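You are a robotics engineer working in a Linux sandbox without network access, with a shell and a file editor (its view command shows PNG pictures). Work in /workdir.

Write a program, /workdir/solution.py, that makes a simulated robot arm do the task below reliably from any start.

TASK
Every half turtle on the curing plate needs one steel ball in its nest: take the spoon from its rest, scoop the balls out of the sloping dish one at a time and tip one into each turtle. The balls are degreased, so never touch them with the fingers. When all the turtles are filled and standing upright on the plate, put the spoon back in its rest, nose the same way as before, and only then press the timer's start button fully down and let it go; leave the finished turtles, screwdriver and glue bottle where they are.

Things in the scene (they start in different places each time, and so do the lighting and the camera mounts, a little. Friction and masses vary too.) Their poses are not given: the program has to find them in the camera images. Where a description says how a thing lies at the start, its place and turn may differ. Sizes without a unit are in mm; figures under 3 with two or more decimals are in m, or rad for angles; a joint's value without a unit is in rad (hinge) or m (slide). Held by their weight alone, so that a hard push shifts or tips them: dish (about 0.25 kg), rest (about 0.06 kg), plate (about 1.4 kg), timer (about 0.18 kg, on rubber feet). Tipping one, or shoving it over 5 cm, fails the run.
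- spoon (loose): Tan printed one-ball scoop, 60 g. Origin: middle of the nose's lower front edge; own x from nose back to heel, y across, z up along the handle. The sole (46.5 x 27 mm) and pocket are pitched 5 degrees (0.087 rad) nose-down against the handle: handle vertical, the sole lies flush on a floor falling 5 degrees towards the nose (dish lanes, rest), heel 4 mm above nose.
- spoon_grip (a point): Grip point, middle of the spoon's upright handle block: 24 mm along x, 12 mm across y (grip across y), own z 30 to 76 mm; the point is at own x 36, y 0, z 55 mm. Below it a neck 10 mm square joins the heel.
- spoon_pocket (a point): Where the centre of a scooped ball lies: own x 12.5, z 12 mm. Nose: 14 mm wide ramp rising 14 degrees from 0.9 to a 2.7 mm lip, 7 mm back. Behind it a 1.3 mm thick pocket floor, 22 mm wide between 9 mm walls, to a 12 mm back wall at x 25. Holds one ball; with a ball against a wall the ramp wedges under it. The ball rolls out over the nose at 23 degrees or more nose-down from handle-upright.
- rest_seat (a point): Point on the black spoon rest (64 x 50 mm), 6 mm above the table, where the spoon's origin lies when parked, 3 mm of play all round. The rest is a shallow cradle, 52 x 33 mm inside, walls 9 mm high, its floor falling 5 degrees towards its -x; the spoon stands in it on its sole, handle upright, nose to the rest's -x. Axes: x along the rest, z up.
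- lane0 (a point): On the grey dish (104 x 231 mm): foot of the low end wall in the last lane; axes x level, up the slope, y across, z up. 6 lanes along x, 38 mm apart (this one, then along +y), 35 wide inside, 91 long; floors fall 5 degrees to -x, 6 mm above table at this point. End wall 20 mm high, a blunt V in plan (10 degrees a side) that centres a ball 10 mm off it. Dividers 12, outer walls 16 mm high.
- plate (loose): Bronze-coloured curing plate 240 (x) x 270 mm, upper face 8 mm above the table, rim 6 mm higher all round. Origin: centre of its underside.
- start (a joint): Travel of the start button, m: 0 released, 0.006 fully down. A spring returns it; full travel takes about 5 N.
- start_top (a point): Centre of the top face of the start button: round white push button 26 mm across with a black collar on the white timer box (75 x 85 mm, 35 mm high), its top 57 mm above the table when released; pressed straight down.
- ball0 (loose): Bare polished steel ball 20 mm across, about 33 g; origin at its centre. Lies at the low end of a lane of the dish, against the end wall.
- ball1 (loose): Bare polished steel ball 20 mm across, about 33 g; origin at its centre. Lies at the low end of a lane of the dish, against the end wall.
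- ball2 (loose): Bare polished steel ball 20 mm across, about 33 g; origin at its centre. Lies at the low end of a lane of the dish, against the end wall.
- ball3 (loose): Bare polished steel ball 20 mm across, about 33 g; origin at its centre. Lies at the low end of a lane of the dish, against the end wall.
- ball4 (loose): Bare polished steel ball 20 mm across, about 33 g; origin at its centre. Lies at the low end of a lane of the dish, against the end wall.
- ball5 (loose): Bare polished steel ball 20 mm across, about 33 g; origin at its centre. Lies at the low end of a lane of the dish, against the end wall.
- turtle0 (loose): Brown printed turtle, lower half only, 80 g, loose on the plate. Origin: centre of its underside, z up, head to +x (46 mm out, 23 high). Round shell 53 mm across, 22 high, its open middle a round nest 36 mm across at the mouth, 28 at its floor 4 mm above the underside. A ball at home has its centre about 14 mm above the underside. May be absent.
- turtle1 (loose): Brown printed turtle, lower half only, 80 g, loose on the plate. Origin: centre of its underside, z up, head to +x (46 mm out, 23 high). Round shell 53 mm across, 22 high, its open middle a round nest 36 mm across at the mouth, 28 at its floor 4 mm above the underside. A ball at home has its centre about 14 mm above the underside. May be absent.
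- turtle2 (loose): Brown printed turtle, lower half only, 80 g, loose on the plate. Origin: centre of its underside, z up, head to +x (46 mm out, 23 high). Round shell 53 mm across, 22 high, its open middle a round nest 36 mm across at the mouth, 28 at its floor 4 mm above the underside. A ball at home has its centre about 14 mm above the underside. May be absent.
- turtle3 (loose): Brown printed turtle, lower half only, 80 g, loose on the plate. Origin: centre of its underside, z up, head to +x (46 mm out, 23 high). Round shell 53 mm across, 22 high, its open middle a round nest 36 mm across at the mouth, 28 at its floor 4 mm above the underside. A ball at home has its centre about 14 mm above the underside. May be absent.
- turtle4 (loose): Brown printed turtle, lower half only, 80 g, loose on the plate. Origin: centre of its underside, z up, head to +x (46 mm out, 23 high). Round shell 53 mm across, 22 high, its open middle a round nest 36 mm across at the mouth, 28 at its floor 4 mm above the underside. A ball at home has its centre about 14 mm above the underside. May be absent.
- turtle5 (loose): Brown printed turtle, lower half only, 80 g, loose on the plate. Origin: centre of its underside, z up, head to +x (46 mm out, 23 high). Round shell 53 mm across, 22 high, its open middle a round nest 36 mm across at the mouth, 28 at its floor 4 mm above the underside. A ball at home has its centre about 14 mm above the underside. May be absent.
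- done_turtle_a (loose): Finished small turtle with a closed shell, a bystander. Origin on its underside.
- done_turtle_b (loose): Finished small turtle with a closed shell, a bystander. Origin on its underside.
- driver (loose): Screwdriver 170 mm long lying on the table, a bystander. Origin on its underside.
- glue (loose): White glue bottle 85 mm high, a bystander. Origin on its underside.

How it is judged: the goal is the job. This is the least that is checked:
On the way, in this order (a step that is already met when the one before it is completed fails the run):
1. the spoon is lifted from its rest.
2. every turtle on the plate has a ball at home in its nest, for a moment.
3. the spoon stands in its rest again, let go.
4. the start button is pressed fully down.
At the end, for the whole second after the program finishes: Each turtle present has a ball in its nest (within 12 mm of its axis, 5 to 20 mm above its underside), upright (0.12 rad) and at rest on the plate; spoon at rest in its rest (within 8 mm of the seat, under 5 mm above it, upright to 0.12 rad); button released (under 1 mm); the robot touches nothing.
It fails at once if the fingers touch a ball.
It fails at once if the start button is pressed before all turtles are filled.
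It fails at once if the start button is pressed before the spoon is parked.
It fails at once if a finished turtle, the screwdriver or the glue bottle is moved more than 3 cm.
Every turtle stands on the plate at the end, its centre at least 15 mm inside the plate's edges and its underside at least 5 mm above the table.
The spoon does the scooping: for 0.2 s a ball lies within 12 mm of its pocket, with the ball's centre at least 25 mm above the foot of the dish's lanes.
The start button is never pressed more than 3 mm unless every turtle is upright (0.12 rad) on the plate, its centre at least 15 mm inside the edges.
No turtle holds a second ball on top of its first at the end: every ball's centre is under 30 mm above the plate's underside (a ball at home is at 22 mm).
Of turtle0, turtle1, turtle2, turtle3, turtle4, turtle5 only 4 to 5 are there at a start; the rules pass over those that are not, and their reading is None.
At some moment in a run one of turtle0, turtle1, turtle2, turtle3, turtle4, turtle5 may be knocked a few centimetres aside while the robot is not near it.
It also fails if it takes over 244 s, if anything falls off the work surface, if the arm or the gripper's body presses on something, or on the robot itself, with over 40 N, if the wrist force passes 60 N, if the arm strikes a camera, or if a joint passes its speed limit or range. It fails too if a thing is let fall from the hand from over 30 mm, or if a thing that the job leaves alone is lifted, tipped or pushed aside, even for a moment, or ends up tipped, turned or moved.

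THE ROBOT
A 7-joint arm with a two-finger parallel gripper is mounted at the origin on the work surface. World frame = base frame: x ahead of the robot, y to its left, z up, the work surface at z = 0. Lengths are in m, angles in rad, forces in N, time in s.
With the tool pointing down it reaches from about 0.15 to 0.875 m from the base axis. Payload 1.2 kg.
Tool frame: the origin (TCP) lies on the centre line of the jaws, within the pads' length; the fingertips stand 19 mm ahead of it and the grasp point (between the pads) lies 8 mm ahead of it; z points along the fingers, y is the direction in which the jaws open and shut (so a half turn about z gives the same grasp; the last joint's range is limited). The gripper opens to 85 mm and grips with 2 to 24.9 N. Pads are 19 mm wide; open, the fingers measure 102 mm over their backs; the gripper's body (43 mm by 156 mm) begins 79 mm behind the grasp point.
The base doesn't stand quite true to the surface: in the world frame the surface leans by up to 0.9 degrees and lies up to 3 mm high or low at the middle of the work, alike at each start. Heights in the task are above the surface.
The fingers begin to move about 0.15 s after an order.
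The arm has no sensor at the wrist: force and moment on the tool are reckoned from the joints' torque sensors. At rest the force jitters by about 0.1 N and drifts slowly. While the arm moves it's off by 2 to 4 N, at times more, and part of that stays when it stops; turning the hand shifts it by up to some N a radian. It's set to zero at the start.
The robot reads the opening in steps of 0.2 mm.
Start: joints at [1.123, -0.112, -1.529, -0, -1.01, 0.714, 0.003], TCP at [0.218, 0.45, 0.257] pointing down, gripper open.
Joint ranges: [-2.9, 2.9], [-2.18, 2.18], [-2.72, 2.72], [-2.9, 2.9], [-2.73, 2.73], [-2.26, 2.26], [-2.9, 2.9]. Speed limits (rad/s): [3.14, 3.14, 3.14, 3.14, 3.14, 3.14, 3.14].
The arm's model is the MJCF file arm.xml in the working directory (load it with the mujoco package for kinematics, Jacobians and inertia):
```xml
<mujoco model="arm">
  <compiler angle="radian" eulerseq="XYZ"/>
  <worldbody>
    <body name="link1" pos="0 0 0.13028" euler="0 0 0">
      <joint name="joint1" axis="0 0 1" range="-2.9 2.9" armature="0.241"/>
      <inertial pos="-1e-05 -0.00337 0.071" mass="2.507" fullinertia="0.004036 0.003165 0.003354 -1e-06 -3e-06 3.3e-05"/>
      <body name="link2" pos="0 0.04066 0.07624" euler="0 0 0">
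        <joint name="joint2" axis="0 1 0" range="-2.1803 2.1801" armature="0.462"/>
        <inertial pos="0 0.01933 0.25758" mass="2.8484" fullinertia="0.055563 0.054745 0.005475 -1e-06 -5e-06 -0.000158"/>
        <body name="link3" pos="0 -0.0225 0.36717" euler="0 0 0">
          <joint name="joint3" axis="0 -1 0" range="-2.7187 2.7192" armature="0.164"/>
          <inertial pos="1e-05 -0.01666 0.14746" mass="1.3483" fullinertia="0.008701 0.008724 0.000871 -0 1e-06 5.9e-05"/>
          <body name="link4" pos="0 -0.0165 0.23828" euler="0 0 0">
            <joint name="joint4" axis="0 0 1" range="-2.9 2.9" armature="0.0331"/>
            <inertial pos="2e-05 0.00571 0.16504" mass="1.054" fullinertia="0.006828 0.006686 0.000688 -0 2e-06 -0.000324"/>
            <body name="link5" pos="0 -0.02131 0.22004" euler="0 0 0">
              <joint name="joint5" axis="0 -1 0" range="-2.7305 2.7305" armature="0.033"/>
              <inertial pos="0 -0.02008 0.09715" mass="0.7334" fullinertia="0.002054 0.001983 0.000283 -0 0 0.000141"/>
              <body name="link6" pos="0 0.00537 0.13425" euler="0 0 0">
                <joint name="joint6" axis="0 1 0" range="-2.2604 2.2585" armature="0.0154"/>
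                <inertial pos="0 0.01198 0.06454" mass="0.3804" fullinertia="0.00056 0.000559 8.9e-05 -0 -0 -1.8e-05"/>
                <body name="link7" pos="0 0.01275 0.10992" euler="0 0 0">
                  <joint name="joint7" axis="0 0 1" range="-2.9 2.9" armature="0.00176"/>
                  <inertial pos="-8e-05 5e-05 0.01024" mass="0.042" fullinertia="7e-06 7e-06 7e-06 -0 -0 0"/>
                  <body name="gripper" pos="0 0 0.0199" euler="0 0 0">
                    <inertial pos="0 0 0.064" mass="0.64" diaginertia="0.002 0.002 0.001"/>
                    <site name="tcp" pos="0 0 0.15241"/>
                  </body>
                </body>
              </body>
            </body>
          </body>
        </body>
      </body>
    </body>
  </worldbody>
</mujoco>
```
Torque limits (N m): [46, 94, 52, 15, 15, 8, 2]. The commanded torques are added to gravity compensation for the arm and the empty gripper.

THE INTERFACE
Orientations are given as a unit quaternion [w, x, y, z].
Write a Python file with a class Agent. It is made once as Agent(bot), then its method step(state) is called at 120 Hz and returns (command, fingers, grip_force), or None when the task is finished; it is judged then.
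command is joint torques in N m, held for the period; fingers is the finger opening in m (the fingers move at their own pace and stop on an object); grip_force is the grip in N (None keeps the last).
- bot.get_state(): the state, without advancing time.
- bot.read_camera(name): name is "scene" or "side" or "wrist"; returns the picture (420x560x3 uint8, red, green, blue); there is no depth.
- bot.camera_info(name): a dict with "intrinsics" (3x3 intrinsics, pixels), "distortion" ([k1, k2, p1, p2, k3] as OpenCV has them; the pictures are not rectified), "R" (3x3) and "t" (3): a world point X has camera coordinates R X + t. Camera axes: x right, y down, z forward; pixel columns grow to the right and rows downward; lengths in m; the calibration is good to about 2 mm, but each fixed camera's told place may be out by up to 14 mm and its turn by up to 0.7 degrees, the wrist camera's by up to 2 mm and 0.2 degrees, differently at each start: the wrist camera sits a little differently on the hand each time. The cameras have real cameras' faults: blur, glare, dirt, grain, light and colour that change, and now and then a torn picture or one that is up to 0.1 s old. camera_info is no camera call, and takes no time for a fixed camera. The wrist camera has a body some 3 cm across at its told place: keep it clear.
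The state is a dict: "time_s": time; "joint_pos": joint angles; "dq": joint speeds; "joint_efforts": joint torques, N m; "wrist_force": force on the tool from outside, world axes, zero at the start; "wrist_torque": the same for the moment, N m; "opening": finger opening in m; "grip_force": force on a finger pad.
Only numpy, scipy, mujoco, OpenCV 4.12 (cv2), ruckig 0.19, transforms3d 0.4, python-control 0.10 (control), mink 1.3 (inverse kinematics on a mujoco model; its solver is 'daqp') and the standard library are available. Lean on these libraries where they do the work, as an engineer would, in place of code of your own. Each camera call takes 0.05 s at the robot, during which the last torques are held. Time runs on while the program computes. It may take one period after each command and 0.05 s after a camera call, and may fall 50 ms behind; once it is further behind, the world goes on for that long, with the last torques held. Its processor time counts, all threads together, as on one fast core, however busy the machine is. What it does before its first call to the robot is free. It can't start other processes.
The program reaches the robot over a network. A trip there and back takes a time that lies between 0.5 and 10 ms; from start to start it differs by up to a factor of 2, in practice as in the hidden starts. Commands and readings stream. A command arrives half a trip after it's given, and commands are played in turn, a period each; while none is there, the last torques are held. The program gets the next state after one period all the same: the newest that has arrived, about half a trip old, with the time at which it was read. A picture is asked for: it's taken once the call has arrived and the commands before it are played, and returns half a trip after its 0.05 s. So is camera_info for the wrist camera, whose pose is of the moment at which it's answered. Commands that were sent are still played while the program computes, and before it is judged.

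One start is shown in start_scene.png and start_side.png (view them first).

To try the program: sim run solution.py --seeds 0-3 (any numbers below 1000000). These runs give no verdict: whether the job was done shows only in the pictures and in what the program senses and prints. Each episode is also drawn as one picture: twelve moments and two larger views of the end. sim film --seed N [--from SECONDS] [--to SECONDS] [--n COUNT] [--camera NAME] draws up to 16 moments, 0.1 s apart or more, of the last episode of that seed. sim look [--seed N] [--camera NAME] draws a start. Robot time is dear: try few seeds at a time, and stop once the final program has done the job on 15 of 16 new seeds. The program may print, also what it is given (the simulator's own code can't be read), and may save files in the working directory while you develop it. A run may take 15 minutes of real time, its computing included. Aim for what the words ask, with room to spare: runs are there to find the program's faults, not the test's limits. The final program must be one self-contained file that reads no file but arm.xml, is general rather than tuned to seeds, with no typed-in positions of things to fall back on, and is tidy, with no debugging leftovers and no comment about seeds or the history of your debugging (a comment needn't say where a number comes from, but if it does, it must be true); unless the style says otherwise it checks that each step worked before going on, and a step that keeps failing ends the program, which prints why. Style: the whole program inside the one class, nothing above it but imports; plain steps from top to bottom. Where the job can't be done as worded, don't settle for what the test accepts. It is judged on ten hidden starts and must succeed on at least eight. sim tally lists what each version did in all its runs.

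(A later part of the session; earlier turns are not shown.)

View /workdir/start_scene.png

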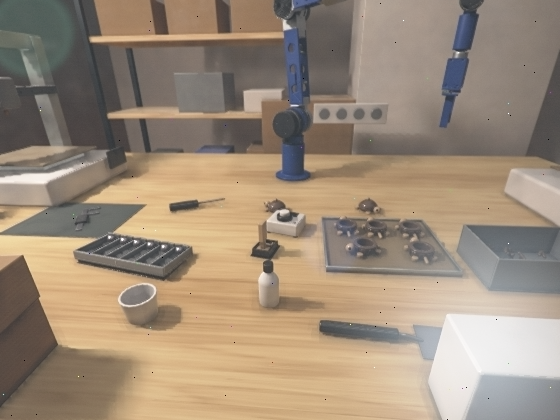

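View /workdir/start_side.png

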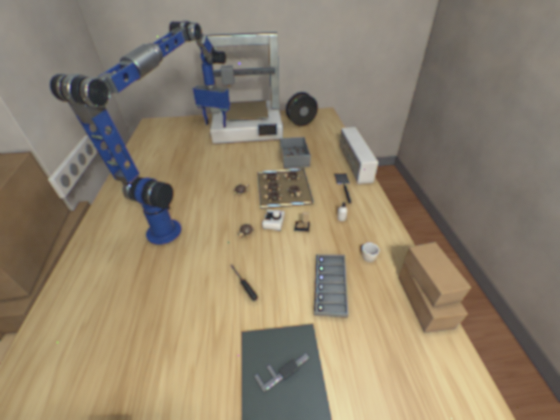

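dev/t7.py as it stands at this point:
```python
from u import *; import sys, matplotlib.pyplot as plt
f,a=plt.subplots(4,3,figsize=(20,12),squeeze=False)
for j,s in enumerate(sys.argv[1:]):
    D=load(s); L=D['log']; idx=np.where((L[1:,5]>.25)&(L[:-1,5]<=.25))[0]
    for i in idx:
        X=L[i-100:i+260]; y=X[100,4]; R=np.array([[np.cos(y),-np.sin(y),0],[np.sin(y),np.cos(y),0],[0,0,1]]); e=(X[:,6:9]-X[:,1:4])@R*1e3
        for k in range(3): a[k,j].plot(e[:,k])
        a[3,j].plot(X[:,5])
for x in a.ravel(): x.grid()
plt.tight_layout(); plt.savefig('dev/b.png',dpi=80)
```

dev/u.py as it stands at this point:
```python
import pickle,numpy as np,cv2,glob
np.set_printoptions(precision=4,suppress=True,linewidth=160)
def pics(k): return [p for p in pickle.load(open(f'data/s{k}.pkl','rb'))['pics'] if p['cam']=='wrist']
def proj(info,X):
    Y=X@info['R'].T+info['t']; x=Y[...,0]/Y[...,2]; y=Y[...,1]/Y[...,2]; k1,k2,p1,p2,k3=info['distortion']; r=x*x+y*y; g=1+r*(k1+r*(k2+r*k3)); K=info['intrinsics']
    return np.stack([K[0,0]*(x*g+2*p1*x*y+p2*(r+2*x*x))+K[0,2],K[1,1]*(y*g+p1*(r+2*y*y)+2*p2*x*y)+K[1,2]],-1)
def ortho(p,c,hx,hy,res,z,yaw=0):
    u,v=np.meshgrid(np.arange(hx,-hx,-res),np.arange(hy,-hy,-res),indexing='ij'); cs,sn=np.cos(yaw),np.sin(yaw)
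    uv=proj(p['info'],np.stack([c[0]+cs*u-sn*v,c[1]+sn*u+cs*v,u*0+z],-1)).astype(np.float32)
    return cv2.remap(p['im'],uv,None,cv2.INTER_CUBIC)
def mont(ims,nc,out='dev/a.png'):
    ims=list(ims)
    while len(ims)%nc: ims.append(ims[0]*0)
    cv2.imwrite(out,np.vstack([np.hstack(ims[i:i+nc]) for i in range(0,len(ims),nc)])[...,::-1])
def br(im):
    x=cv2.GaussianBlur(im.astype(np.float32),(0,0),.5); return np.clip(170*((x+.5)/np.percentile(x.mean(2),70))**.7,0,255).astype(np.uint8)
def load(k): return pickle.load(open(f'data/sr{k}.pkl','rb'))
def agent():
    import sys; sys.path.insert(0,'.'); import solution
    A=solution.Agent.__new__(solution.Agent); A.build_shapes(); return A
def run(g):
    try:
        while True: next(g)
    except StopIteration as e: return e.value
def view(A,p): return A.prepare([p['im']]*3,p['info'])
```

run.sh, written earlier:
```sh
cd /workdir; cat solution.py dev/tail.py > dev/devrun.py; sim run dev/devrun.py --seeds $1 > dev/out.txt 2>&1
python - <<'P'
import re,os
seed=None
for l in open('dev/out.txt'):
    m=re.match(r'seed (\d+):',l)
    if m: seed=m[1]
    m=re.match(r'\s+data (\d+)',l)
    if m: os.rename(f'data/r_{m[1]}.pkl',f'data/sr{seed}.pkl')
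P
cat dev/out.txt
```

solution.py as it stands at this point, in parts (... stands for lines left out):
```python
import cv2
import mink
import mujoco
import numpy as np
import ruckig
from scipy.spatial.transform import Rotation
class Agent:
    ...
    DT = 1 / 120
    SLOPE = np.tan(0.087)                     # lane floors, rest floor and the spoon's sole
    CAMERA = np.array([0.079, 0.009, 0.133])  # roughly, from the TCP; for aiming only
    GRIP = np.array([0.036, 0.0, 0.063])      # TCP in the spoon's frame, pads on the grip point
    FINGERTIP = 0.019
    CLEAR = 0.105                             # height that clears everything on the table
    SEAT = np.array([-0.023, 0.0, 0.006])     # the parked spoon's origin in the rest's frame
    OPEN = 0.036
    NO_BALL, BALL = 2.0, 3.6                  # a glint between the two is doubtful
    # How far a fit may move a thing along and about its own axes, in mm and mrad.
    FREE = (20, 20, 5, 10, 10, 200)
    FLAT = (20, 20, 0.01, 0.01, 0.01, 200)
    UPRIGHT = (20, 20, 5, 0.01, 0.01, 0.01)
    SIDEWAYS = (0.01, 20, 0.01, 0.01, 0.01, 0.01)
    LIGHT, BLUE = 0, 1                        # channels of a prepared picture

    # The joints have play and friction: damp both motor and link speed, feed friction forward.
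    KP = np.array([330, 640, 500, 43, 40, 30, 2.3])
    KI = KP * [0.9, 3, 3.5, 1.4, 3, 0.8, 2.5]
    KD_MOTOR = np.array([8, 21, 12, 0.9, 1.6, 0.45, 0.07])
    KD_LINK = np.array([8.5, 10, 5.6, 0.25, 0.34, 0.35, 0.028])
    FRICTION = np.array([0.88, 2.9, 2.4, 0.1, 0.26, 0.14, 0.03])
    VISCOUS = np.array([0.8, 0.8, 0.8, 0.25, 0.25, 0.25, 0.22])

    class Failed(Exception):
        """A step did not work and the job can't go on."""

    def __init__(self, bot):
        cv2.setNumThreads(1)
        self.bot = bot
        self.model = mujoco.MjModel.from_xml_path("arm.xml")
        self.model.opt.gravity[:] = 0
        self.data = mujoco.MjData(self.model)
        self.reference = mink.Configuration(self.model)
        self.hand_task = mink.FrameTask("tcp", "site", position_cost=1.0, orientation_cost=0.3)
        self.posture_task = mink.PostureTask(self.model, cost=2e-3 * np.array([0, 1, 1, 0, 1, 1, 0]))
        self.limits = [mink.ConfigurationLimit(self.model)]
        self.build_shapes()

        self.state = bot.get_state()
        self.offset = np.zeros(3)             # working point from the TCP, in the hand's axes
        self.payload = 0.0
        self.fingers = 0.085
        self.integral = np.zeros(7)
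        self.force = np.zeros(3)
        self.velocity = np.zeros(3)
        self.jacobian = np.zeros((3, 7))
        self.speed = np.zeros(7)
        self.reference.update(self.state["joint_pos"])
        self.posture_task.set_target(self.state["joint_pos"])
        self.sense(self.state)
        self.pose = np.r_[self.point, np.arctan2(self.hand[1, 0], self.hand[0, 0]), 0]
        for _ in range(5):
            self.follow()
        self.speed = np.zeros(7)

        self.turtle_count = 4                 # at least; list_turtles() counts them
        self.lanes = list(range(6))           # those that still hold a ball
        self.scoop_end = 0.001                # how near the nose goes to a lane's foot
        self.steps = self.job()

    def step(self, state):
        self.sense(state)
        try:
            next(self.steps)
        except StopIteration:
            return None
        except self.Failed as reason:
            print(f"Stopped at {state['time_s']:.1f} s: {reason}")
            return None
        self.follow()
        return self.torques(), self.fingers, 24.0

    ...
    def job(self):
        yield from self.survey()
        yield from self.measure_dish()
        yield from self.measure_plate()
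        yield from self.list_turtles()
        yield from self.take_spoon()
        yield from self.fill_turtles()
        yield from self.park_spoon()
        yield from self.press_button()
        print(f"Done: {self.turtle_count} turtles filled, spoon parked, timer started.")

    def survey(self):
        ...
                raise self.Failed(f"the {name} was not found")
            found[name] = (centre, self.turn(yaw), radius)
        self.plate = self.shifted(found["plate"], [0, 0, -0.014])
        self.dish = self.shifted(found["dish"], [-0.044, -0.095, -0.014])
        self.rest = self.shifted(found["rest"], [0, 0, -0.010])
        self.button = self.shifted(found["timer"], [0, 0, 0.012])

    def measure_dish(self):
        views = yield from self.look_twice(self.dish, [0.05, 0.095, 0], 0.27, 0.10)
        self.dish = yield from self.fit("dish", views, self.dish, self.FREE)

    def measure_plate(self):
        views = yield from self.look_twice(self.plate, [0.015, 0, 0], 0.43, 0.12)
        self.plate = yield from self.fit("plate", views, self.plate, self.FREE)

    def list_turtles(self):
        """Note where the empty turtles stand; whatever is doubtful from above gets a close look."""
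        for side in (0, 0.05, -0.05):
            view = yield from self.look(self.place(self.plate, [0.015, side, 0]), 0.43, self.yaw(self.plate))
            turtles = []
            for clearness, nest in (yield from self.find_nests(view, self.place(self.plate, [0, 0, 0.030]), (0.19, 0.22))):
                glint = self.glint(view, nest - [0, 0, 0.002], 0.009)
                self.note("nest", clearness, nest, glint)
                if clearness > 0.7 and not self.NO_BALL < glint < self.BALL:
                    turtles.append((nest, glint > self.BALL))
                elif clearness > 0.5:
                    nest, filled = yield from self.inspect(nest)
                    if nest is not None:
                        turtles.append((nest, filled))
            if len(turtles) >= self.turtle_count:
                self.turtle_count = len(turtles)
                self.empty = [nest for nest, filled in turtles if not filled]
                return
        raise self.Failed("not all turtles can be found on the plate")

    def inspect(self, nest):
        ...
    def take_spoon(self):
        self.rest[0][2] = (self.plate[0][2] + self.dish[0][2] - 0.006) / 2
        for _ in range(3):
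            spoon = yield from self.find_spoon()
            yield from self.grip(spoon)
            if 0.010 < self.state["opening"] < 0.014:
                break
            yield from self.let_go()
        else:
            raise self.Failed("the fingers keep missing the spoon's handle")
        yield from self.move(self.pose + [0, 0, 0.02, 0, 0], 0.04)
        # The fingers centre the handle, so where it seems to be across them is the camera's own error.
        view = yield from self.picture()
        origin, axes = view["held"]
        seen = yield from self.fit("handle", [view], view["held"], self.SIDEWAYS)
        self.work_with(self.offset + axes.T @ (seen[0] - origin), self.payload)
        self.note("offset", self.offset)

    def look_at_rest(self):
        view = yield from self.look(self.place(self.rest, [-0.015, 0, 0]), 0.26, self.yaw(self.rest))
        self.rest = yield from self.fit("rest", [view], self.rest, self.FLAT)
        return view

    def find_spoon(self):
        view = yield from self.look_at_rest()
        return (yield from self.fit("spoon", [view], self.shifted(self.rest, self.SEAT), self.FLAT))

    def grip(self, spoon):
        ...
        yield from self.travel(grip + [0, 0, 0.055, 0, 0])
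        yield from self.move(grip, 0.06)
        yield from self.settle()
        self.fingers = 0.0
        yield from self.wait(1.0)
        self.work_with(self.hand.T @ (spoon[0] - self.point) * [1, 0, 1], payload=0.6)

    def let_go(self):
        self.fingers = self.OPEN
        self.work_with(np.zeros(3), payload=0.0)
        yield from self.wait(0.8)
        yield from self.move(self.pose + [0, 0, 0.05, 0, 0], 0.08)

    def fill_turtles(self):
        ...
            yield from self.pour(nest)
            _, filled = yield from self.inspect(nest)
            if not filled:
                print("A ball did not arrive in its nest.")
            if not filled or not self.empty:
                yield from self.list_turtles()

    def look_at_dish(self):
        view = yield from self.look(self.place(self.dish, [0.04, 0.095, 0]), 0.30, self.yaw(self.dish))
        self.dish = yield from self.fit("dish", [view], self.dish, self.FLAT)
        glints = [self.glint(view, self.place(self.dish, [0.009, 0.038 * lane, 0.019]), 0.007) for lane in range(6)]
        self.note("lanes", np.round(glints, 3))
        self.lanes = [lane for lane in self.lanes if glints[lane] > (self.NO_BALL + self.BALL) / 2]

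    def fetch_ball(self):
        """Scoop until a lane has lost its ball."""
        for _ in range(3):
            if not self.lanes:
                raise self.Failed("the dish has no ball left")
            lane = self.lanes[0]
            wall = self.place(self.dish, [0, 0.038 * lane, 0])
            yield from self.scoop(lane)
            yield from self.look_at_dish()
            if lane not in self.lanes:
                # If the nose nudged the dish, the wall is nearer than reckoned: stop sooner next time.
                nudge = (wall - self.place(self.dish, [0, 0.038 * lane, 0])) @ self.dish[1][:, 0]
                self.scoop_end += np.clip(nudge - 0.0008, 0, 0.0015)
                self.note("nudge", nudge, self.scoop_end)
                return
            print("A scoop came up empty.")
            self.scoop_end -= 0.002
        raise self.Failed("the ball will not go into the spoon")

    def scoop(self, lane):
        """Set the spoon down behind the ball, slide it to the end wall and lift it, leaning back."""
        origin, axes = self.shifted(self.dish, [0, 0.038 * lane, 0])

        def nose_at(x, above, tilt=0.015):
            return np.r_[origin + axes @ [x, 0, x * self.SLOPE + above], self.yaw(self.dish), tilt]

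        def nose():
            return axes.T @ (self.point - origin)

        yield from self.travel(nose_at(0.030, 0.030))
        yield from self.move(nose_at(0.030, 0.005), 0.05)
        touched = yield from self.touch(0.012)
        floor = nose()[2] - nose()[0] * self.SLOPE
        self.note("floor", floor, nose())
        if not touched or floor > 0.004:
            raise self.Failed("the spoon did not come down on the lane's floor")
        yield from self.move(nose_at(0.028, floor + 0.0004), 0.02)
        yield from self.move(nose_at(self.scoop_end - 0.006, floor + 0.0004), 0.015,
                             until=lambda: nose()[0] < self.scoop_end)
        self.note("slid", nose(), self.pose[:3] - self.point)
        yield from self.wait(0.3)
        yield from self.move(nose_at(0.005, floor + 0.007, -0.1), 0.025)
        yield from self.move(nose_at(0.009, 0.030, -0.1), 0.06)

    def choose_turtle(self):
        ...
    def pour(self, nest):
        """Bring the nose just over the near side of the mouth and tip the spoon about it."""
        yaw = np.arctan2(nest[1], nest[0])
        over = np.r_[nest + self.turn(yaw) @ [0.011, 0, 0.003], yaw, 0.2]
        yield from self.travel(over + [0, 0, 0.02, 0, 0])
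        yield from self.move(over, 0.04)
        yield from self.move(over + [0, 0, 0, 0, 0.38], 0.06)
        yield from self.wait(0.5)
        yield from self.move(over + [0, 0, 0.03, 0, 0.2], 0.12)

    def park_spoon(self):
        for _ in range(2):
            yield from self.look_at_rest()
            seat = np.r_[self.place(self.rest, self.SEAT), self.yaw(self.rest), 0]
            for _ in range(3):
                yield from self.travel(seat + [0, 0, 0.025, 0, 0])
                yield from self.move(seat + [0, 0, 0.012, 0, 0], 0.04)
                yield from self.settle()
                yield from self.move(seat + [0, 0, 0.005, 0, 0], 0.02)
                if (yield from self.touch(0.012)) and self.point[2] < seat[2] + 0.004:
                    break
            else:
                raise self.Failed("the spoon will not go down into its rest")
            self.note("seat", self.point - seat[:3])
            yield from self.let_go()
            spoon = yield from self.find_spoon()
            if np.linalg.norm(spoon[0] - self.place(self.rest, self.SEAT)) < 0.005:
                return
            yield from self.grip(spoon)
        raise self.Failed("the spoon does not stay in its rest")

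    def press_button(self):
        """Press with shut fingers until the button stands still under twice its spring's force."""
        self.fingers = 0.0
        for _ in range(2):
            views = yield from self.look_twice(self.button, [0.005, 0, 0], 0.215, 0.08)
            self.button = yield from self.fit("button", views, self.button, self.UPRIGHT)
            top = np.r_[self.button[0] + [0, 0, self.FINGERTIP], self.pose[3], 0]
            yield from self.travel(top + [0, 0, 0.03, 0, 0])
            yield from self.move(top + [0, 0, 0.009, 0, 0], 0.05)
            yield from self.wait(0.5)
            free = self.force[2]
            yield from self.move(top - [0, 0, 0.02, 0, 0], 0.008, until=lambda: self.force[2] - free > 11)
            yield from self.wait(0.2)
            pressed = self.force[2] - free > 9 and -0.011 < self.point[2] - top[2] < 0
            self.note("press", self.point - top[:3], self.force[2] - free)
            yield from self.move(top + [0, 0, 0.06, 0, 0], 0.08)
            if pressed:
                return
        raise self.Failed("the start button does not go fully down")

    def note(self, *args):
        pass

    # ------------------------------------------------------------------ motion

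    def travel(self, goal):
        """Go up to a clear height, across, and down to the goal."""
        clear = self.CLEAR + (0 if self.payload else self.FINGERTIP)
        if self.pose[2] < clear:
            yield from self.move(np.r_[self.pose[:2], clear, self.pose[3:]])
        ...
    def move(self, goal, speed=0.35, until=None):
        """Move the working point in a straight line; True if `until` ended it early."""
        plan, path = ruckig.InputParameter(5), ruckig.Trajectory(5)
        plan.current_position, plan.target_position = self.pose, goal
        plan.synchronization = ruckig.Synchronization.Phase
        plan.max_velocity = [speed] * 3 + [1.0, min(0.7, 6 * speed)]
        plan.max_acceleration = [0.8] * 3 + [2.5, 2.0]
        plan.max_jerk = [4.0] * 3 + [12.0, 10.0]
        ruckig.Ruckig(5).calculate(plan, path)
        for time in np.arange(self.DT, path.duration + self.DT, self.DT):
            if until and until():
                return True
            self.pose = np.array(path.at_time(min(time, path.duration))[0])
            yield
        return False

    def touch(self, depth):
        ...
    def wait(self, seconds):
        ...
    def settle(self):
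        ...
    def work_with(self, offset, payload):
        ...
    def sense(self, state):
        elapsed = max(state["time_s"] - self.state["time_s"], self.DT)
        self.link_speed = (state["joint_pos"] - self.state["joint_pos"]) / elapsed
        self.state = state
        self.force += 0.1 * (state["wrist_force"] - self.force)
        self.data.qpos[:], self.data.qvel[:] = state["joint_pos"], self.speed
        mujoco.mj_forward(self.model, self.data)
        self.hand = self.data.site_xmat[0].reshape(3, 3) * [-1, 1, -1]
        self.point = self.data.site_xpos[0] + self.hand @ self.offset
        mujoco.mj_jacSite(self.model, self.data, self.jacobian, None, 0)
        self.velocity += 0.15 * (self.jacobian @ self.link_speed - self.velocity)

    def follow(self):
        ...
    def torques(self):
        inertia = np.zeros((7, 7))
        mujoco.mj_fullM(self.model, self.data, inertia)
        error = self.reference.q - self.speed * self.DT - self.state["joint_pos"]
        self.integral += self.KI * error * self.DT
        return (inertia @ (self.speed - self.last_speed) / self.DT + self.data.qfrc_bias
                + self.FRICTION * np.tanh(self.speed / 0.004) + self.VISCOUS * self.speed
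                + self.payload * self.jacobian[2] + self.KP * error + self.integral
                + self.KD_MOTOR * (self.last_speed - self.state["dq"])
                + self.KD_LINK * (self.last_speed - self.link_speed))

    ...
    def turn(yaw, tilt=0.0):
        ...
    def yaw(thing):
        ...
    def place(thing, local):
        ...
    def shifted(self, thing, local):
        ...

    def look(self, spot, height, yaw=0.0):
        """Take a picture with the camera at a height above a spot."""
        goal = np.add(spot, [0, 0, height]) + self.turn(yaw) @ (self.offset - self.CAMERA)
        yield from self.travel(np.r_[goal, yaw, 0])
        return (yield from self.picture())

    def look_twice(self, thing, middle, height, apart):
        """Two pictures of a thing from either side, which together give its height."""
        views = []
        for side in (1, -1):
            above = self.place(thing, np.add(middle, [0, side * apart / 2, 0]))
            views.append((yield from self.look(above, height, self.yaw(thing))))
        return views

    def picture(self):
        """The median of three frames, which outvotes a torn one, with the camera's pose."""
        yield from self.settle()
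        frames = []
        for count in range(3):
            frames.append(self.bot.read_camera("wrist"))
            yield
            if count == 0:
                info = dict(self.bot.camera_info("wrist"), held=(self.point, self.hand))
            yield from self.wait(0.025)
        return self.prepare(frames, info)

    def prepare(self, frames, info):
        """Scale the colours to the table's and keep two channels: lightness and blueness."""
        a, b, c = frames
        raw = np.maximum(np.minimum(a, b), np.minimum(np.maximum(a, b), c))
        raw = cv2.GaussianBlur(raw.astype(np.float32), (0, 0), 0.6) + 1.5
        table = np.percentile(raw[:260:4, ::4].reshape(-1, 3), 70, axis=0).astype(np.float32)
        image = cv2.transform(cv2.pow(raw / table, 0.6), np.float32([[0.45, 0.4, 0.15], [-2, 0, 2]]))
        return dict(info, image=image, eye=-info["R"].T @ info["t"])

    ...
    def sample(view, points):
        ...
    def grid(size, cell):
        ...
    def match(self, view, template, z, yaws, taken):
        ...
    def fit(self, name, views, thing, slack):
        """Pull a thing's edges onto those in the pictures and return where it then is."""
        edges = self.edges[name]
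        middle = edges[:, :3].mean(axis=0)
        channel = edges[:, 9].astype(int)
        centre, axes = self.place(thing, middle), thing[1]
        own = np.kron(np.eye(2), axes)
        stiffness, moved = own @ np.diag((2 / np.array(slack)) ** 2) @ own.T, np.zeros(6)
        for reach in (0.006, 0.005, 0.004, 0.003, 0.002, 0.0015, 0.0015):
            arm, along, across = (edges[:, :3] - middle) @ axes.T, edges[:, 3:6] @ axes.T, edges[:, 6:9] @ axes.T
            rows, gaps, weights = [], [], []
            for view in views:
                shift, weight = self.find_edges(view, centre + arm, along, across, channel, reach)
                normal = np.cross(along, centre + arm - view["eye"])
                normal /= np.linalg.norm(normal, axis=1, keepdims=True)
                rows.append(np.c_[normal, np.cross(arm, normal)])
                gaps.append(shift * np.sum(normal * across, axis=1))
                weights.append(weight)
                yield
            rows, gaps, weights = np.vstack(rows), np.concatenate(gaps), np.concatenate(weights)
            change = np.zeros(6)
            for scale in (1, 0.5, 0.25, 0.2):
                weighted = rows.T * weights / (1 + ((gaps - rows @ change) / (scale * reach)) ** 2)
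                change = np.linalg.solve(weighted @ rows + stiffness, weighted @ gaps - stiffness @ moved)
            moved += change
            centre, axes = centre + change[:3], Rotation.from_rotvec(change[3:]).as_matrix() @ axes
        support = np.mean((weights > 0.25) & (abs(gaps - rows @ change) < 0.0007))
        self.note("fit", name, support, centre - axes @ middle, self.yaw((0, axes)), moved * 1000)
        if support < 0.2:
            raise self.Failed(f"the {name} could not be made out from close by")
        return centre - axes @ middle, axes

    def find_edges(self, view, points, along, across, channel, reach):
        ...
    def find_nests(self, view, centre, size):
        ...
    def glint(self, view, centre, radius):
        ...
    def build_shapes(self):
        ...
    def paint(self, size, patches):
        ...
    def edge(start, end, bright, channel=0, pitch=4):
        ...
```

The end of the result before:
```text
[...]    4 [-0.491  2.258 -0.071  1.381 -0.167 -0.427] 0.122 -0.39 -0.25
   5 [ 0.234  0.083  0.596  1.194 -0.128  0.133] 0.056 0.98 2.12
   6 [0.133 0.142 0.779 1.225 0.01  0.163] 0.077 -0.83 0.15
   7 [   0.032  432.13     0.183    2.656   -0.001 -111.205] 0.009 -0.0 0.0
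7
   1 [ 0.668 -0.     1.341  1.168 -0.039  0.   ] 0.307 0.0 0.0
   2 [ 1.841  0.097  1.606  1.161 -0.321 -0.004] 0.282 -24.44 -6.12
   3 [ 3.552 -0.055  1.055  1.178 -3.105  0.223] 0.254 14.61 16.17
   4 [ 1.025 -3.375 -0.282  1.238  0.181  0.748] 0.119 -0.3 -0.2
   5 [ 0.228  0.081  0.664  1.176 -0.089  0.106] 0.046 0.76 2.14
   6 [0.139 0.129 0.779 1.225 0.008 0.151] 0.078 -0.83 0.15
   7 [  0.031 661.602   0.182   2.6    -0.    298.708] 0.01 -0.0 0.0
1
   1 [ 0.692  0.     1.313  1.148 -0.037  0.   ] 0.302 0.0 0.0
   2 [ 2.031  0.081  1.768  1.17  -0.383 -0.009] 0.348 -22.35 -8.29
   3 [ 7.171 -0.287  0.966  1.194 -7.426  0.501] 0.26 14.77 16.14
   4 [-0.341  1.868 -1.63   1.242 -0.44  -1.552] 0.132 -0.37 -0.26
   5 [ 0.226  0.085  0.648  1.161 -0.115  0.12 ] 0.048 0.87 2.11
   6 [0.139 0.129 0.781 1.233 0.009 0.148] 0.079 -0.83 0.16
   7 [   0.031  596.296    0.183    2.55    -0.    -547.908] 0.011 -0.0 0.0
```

```bash
cd /workdir; python - <<'E'
import re
s=open('solution.py').read()
def rep(a,b):
    global s
    assert s.count(a)==1,(a,s.count(a))
    s=s.replace(a,b)
def block(a,b,new):
    global s
    i=s.index(a); j=s.index(b,i); s=s[:i]+new+s[j:]
s=re.sub(r' *self\.note\(.*\n','',s)
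rep("    def note(self, *args):\n        pass\n\n","")
block("    FRICTION =","\n    class Failed",'''    FRICTION = np.array([0.65, 1.9, 1.45, 0.1, 0.21, 0.125, 0.03])
    FRICTION_PER_LOAD = np.array([0, 0.075, 0.075, 0, 0.075, 0.12, 0])
    VISCOUS = np.array([1.4, 1.8, 1.0, 0.5, 0.62, 0.75, 0.18])
''')
rep("        self.model.opt.gravity[:] = 0\n","")
rep('self.data.qpos[:], self.data.qvel[:] = state["joint_pos"], self.speed','self.data.qpos[:] = state["joint_pos"]')
rep('''        return (inertia @ (self.speed - self.last_speed) / self.DT + self.data.qfrc_bias
                + self.FRICTION * np.tanh''','''        friction = self.FRICTION + self.FRICTION_PER_LOAD * abs(self.data.qfrc_bias)
        return (1.15 * inertia @ (self.speed - self.last_speed) / self.DT
                + friction * np.tanh''')
rep("[2.5, 2.0]","[2.5, 1.2]"); rep("[12.0, 10.0]","[12.0, 4.0]")
rep('''        try:
            next(self.steps)''','''        try:
            if np.linalg.norm(self.force) > 30:
                raise self.Failed("the hand has run into something")
            next(self.steps)''')
rep("NO_BALL, BALL = 2.0, 3.6 ","NO_BALL, BALL = 1.4, 3.2 ")
rep("    UPRIGHT = (20, 20, 5, 0.01, 0.01, 0.01)\n","")
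block("    def measure_dish","    def list_turtles",'''    def measure_dish_and_plate(self):
        """Fit both in all six axes. They also give the table's height under the rest and the timer."""
        self.dish = yield from self.locate("dish", self.dish, [0.05, 0.095, 0], 0.27, apart=0.10)
        self.plate = yield from self.locate("plate", self.plate, [0.015, 0, 0], 0.43, apart=0.12)
        planes = (self.plate, self.shifted(self.dish, [0, 0, -0.006]))
        for (point, _), height in ((self.rest, 0.0), (self.button, 0.057)):
            point[2] += height - np.mean([axes[:, 2] @ (point - origin) for origin, axes in planes])

''')
rep("        yield from self.measure_dish()\n        yield from self.measure_plate()\n","        yield from self.measure_dish_and_plate()\n")
rep("        self.rest[0][2] = (self.plate[0][2] + self.dish[0][2] - 0.006) / 2\n","")
block("        view = yield from self.picture()\n        origin, axes = view","    def grip(",'''        view = yield from self.picture()
        origin, axes = view["held"]
        (seen, _), support = yield from self.fit("handle", [view], view["held"], self.SIDEWAYS)
        if support < 0.3:
            raise self.Failed("the spoon is not to be seen in the hand")
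        self.work_with(self.offset + axes.T @ (seen - origin), self.payload)

    def find_rest(self):
        self.rest = yield from self.locate("rest", self.rest, [-0.015, 0, 0], 0.26)

    def find_spoon(self):
        yield from self.find_rest()
        return (yield from self.locate("spoon", self.shifted(self.rest, self.SEAT), [0.008, 0, 0], 0.254))

''')
rep("            yield from self.look_at_rest()\n","            yield from self.find_rest()\n")
block("    def look_at_dish","    def scoop(",'''    def look_at_dish(self):
        """Update the dish's place and note how strongly each lane glints where its ball belongs."""
        self.dish = yield from self.locate("dish", self.dish, [0.04, 0.095, 0], 0.30)
        self.lane_glints = [self.glint(self.view, self.place(self.dish, [0.009, 0.038 * lane, 0.019]), 0.007)
                            for lane in range(6)]

    def fetch_ball(self):
        """Scoop in the next lane until it has lost its ball."""
        if not self.lanes:
            raise self.Failed("the dish has no ball left")
        lane = self.lanes.pop(0)
        with_ball = self.lane_glints[lane]
        for _ in range(3):
            if not self.holding():
                raise self.Failed("the spoon has slipped out of the fingers")
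            foot = self.place(self.dish, [0, 0.038 * lane, 0])
            yield from self.scoop(lane)
            yield from self.look_at_dish()
            if self.lane_glints[lane] < 0.5 * with_ball:
                # If the nose nudged the dish, the wall is nearer than reckoned: stop sooner next time.
                nudge = (foot - self.place(self.dish, [0, 0.038 * lane, 0])) @ self.dish[1][:, 0]
                self.scoop_end += np.clip(nudge - 0.0008, 0, 0.0015)
                print(f"Scooped lane {lane}; the dish gave {1000 * nudge:.1f} mm.")
                return
            print(f"The ball is still in lane {lane}.")
            self.scoop_end -= 0.002
        raise self.Failed("the ball will not go into the spoon")

''')
rep('''            if 0.010 < self.state["opening"] < 0.014:
''','''            if self.holding():
''')
rep('''    def let_go(self):''','''    def holding(self):
        return 0.010 < self.state["opening"] < 0.014

    def let_go(self):''')
rep('''        over = np.r_[nest + self.turn(yaw) @ [0.011, 0, 0.003], yaw, 0.2]
        yield from self.travel(over + [0, 0, 0.02, 0, 0])
        yield from self.move(over, 0.04)
        yield from self.move(over + [0, 0, 0, 0, 0.38], 0.06)
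        yield from self.wait(0.5)
        yield from self.move(over + [0, 0, 0.03, 0, 0.2], 0.12)
''','''        nose = nest + self.turn(yaw) @ [0.011, 0, 0.003]
        yield from self.travel(np.r_[nose + [0, 0, 0.025], yaw, 0.15])
        yield from self.move(np.r_[nose + [0, 0, 0.002], yaw, 0.27], 0.04)
        yield from self.move(np.r_[nose, yaw, 0.58], 0.05)
        yield from self.wait(0.5)
        yield from self.move(np.r_[nose + [0, 0, 0.07], yaw, 0.35], 0.2)
''')
block("    def press_button","    # ------------------------------------------------------------------ motion",'''    def press_button(self):
        """Press with shut fingers until the button, 6 mm down, stands twice its spring's force."""
        self.fingers = 0.0
        for _ in range(2):
            self.button = yield from self.locate("button", self.button, [0.005, 0, 0], 0.215)
            top = np.r_[self.button[0] + [0, 0, self.FINGERTIP], self.pose[3], 0]
            yield from self.travel(top + [0, 0, 0.03, 0, 0])
            yield from self.move(top + [0, 0, 0.007, 0, 0], 0.05)
            yield from self.wait(0.5)
            free = self.force[2]
            yield from self.move(top - [0, 0, 0.02, 0, 0], 0.008, until=lambda: self.force[2] - free > 11)
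            yield from self.wait(0.2)
            force, depth = self.force[2] - free, top[2] - self.point[2]
            print(f"Pressed the button with {force:.0f} N, to {1000 * depth:.1f} mm below its reckoned top.")
            yield from self.move(top + [0, 0, 0.06, 0, 0], 0.08)
            if force > 9 and 0.002 < depth < 0.010:
                return
        raise self.Failed("the start button does not go fully down")

''')
block("    def look_twice","    def picture(",'''    def locate(self, name, thing, middle, height, apart=None):
        """Fit a thing from above its middle: on the level from one picture, or freely from two apart."""
        for retry in ([0, 0, 0], [0.02, 0.01, 0], [0.03, -0.01, 0.02]):
            views = []
            for side in (apart / 2, -apart / 2) if apart else (0,):
                spot = self.place(thing, np.add(middle, retry) + [0, side, 0])
                views.append((yield from self.look(spot, height, self.yaw(thing))))
            fitted, support = yield from self.fit(name, views, thing, self.FREE if apart else self.FLAT)
            if support > (0.25 if name == "plate" else 0.45):
                return fitted
            thing = fitted if support > 0.2 else thing
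        raise self.Failed(f"the {name} cannot be made out from close by")

''')
rep('''        return self.prepare(frames, info)
''','''        self.view = self.prepare(frames, info)
        return self.view
''')
rep(''' and return where it then is."""''',''': (the thing there, share of its edges found)."""''')
rep('''        if support < 0.2:
            raise self.Failed(f"the {name} could not be made out from close by")
        return centre - axes @ middle, axes
''','''        return (centre - axes @ middle, axes), support
''')
rep('''                self.empty = [nest for nest, filled in turtles if not filled]
''','''                self.empty = [nest for nest, filled in turtles if not filled]
                print(f"{len(turtles)} turtles on the plate, {len(self.empty)} of them empty.")
''')
rep('''            if np.linalg.norm(spoon[0] - self.place(self.rest, self.SEAT)) < 0.005:
                return
''','''            off_seat = np.linalg.norm(spoon[0] - self.place(self.rest, self.SEAT))
            print(f"The spoon stands {1000 * off_seat:.1f} mm from its seat.")
            if off_seat < 0.005:
                return
''')
open('solution.py','w').write(s)
t=open('dev/tail.py').read()
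t=t.replace("    def prepare(",'''    def fit(s,name,*a):
        r=yield from super().fit(name,*a); s.note('fit',name,r[1],r[0][0],s.yaw(r[0])); return r
    def touch(s,d):
        r=yield from super().touch(d); s.note('floor' if sys._getframe(1).f_code.co_name=='scoop' else 'seat',r,s.point); return r
    def glint(s,*a):
        r=super().glint(*a); s.notes.append((s.state['time_s'],('glint',r,a[2]))); return r
    def prepare(''')
open('dev/tail.py','w').write(t)
E
bash dev/run.sh 0,5,8 | cut -c1-140;  export PYTHONPATH=dev:$PYTHONPATH; python dev/t7.py 0 5 8; python -c "
from u import *
for k in (0,5,8):
  N=load(k)['notes']; print([np.sort([a[1] for t,a in N if a[0]=='glint' and a[2]==r]).round(1) for r in (.007,.009)])"
```

View /workdir/dev/b.png

```text
seed 0: ran (149.22 s)
  peaks (forces smoothed over 0.04 s; joint_speed as a share of its limit): {'wrist_N': 11.92, 'joint_speed': 0.36}
  printed:
    14.7 fit dish 0.8369 [ 0.443  -0.3819  0.0039] -0.4747
    19.3 fit plate 0.5078 [0.5925 0.2259 0.001 ] 0.0703
    4 turtles on the plate, 4 of them empty.
    22.7 fit rest 0.7917 [0.468  0.0267 0.0006] 0.2163
    23.8 fit spoon 0.866 [0.4449 0.0217 0.0066] 0.223
    28.3 fit handle 0.9464 [0.4456 0.022  0.0257] 0.2242
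    31.3 fit dish 0.8051 [ 0.4431 -0.3817  0.0039] -0.4744
    34.7 floor True [ 0.4691 -0.3952  0.0079]
    41.2 fit dish 0.8432 [ 0.4429 -0.3816  0.0039] -0.4762
    Scooped lane 0; the dish gave 0.3 mm.
    57.6 floor True [ 0.4864 -0.3608  0.0081]
    64.5 fit dish 0.839 [ 0.4424 -0.3813  0.0039] -0.4794
    Scooped lane 1; the dish gave 0.4 mm.
    81.0 floor True [ 0.5037 -0.327   0.0084]
    87.7 fit dish 0.8347 [ 0.4419 -0.381   0.0039] -0.4805
    Scooped lane 2; the dish gave 0.5 mm.
    103.4 floor True [ 0.5208 -0.2927  0.0085]
    110.3 fit dish 0.8263 [ 0.4414 -0.3807  0.0039] -0.4783
    Scooped lane 3; the dish gave 0.8 mm.
    4 turtles on the plate, 1 of them empty.
    4 turtles on the plate, 0 of them empty.
    129.7 fit rest 0.8889 [0.4681 0.0268 0.0006] 0.2169
    134.4 seat True [0.4454 0.0212 0.0066]
    138.3 fit rest 0.8472 [0.468  0.0268 0.0006] 0.2155
    139.2 fit spoon 0.9175 [0.4451 0.0218 0.0066] 0.2084
    The spoon stands 0.5 mm from its seat.
    141.8 fit button 0.7083 [ 0.6303 -0.1058  0.0575] 0.2094
    Pressed the button with 12 N, to 6.2 mm below its reckoned top.
    Done: 4 turtles filled, spoon parked, timer started.
    data 1799217331543276664
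seed 5: ran (179.1 s)
  peaks (forces smoothed over 0.04 s; joint_speed as a share of its limit): {'wrist_N': 9.47, 'joint_speed': 0.31}
  printed:
    15.0 fit dish 0.8686 [0.4289 0.1225 0.0045] -0.0269
    20.1 fit plate 0.5612 [ 0.4825 -0.2818 -0.003 ] -0.1383
    5 turtles on the plate, 5 of them empty.
    23.2 fit rest 0.7361 [ 0.5895 -0.0806 -0.002 ] -0.0408
    24.3 fit spoon 0.8969 [ 0.5661 -0.0799  0.004 ] -0.0348
    29.4 fit handle 0.3036 [ 0.5666 -0.081   0.023 ] -0.0363
    32.5 fit dish 0.8602 [0.4288 0.1227 0.0045] -0.0274
    36.2 floor True [0.4585 0.1216 0.0061]
    43.4 fit dish 0.8581 [0.428  0.1229 0.0045] -0.0319
    Scooped lane 0; the dish gave 0.9 mm.
    60.8 floor True [0.4587 0.1599 0.0062]
    67.8 fit dish 0.8093 [0.4274 0.1231 0.0045] -0.0356
    Scooped lane 1; the dish gave 0.5 mm.
    84.8 floor True [0.4596 0.1981 0.0064]
    91.6 fit dish 0.8559 [0.4268 0.1234 0.0045] -0.0373
    Scooped lane 2; the dish gave 0.4 mm.
    5 turtles on the plate, 3 of them empty.
    112.3 floor True [0.4607 0.236  0.0065]
    119.2 fit dish 0.8093 [0.4265 0.1234 0.0045] -0.0365
    Scooped lane 3; the dish gave 0.4 mm.
    136.8 floor True [0.4617 0.2742 0.0066]
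    143.7 fit dish 0.8284 [0.4266 0.1235 0.0045] -0.0325
    Scooped lane 4; the dish gave 0.6 mm.
    5 turtles on the plate, 0 of them empty.
    160.7 fit rest 0.7708 [ 0.5898 -0.0807 -0.002 ] -0.0399
    165.4 seat True [ 0.5664 -0.0801  0.0041]
    169.2 fit rest 0.7222 [ 0.5893 -0.0806 -0.002 ] -0.0399
    170.4 fit spoon 0.8866 [ 0.5667 -0.0796  0.004 ] -0.0311
    The spoon stands 0.3 mm from its seat.
    172.1 fit button 0.6042 [0.7012 0.1006 0.0557] -0.0
    Pressed the button with 12 N, to 2.9 mm below its reckoned top.
    Done: 5 turtles filled, spoon parked, timer started.
    data 1799217331543276786
seed 8: ran (170.83 s)
  peaks (forces smoothed over 0.04 s; joint_speed as a share of its limit): {'wrist_N': 11.19, 'joint_speed': 0.35}
  printed:
    15.1 fit dish 0.8729 [ 0.4479 -0.3996  0.0042] -0.0784
    19.3 fit plate 0.5052 [ 0.497   0.1068 -0.0005] -0.0397
    5 turtles on the plate, 5 of them empty.
    23.3 fit rest 0.8611 [ 0.5813 -0.1141 -0.0007] -0.191
    24.8 fit spoon 0.9072 [ 0.5584 -0.1101  0.0053] -0.1882
    29.4 fit handle 0.9286 [ 0.5589 -0.1098  0.0242] -0.188
    32.8 fit dish 0.8284 [ 0.4478 -0.3997  0.0042] -0.079
    36.5 floor True [ 0.4768 -0.4016  0.0059]
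    43.3 fit dish 0.8157 [ 0.4469 -0.3995  0.0042] -0.0835
    Scooped lane 0; the dish gave 0.9 mm.
    59.6 floor True [ 0.4792 -0.3631  0.006 ]
    66.7 fit dish 0.8242 [ 0.4462 -0.3994  0.0042] -0.0872
    Scooped lane 1; the dish gave 0.6 mm.
    82.5 floor True [ 0.482  -0.3256  0.0061]
    90.0 fit dish 0.8199 [ 0.4457 -0.3995  0.0042] -0.0885
    Scooped lane 2; the dish gave 0.4 mm.
    106.3 floor True [ 0.4855 -0.288   0.0063]
    113.7 fit dish 0.822 [ 0.4455 -0.3997  0.0042] -0.0866
    Scooped lane 3; the dish gave 0.4 mm.
    130.0 floor True [ 0.4889 -0.2502  0.0064]
    137.2 fit dish 0.8263 [ 0.4455 -0.3999  0.0042] -0.0823
    Scooped lane 4; the dish gave 0.6 mm.
    5 turtles on the plate, 0 of them empty.
    152.9 fit rest 0.9375 [ 0.5814 -0.1144 -0.0007] -0.1899
    157.6 seat True [ 0.5585 -0.1103  0.0053]
    161.3 fit rest 0.8681 [ 0.5815 -0.1143 -0.0007] -0.1889
    162.0 fit spoon 0.8557 [ 0.558  -0.1108  0.0053] -0.1878
    The spoon stands 1.2 mm from its seat.
    163.6 fit button 0.8125 [0.7099 0.0765 0.0569] 0.2094
    Pressed the button with 12 N, to 4.2 mm below its reckoned top.
    Done: 5 turtles filled, spoon parked, timer started.
    data 1799217332364753898
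seed 0 drawn, picture: /workdir/pics/film_20_0.png
seed 5 drawn, picture: /workdir/pics/film_20_5.png
seed 8 drawn, picture: /workdir/pics/film_20_8.png
3 run
[array([0.2, 0.2, 0.2, 0.2, 0.2, 0.2, 0.3, 0.3, 0.3, 0.3, 4. , 4.1, 4.1, 4.1, 4.1, 4.2, 4.2, 4.2, 4.2, 4.2, 4.3, 4.3, 4.3, 4.3, 4.3, 4.3, 4.4, 4.4, 4.4, 4.4],
      dtype=float32), array([0.1, 0.1, 0.2, 0.2, 0.2, 0.3, 0.4, 0.4, 0.4, 0.4, 0.5, 0.5, 0.6, 3.8, 3.9, 3.9, 4. , 4.1, 4.1, 4.3, 4.3, 4.3, 4.5, 4.6], dtype=float32)]
[array([-0. , -0. , -0. , -0. ,  0. ,  0.8,  0.9,  1. ,  1. ,  1.1,  1.2,  1.4,  2.2,  2.3,  2.4,  8.3,  9.5,  9.6,  9.7,  9.7,  9.9, 10.7, 11.9, 12. , 12. ,
       12.1, 12.2, 12.2, 12.2, 12.2, 12.3, 12.3, 12.4, 12.4, 12.5, 12.7], dtype=float32), array([ 0. ,  0. ,  0. ,  0. ,  0. ,  0. ,  0.1,  0.1,  0.1,  0.1,  0.1,  0.1,  0.2,  0.9, 10.1, 11.1, 11.4, 11.5, 11.8, 12. , 12.3, 12.4, 12.6, 13.2, 13.3,
       14. ], dtype=float32)]
[array([0.2, 0.2, 0.2, 0.3, 0.3, 0.3, 0.4, 0.4, 0.4, 0.5, 0.8, 0.8, 0.8, 0.9, 1. , 3.9, 4. , 4.1, 4.4, 4.5, 5.4, 5.5, 5.5, 5.5, 5.6, 5.6, 5.6, 5.7, 5.7, 5.7,
       5.9, 6.1, 6.1, 6.1, 6.2, 6.2], dtype=float32), array([0.3, 0.4, 0.5, 0.5, 0.5, 0.5, 0.5, 0.5, 0.6, 0.6, 5. , 5.3, 5.5, 5.5, 5.5, 5.7, 5.7, 5.9, 6. , 6.1], dtype=float32)]
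```

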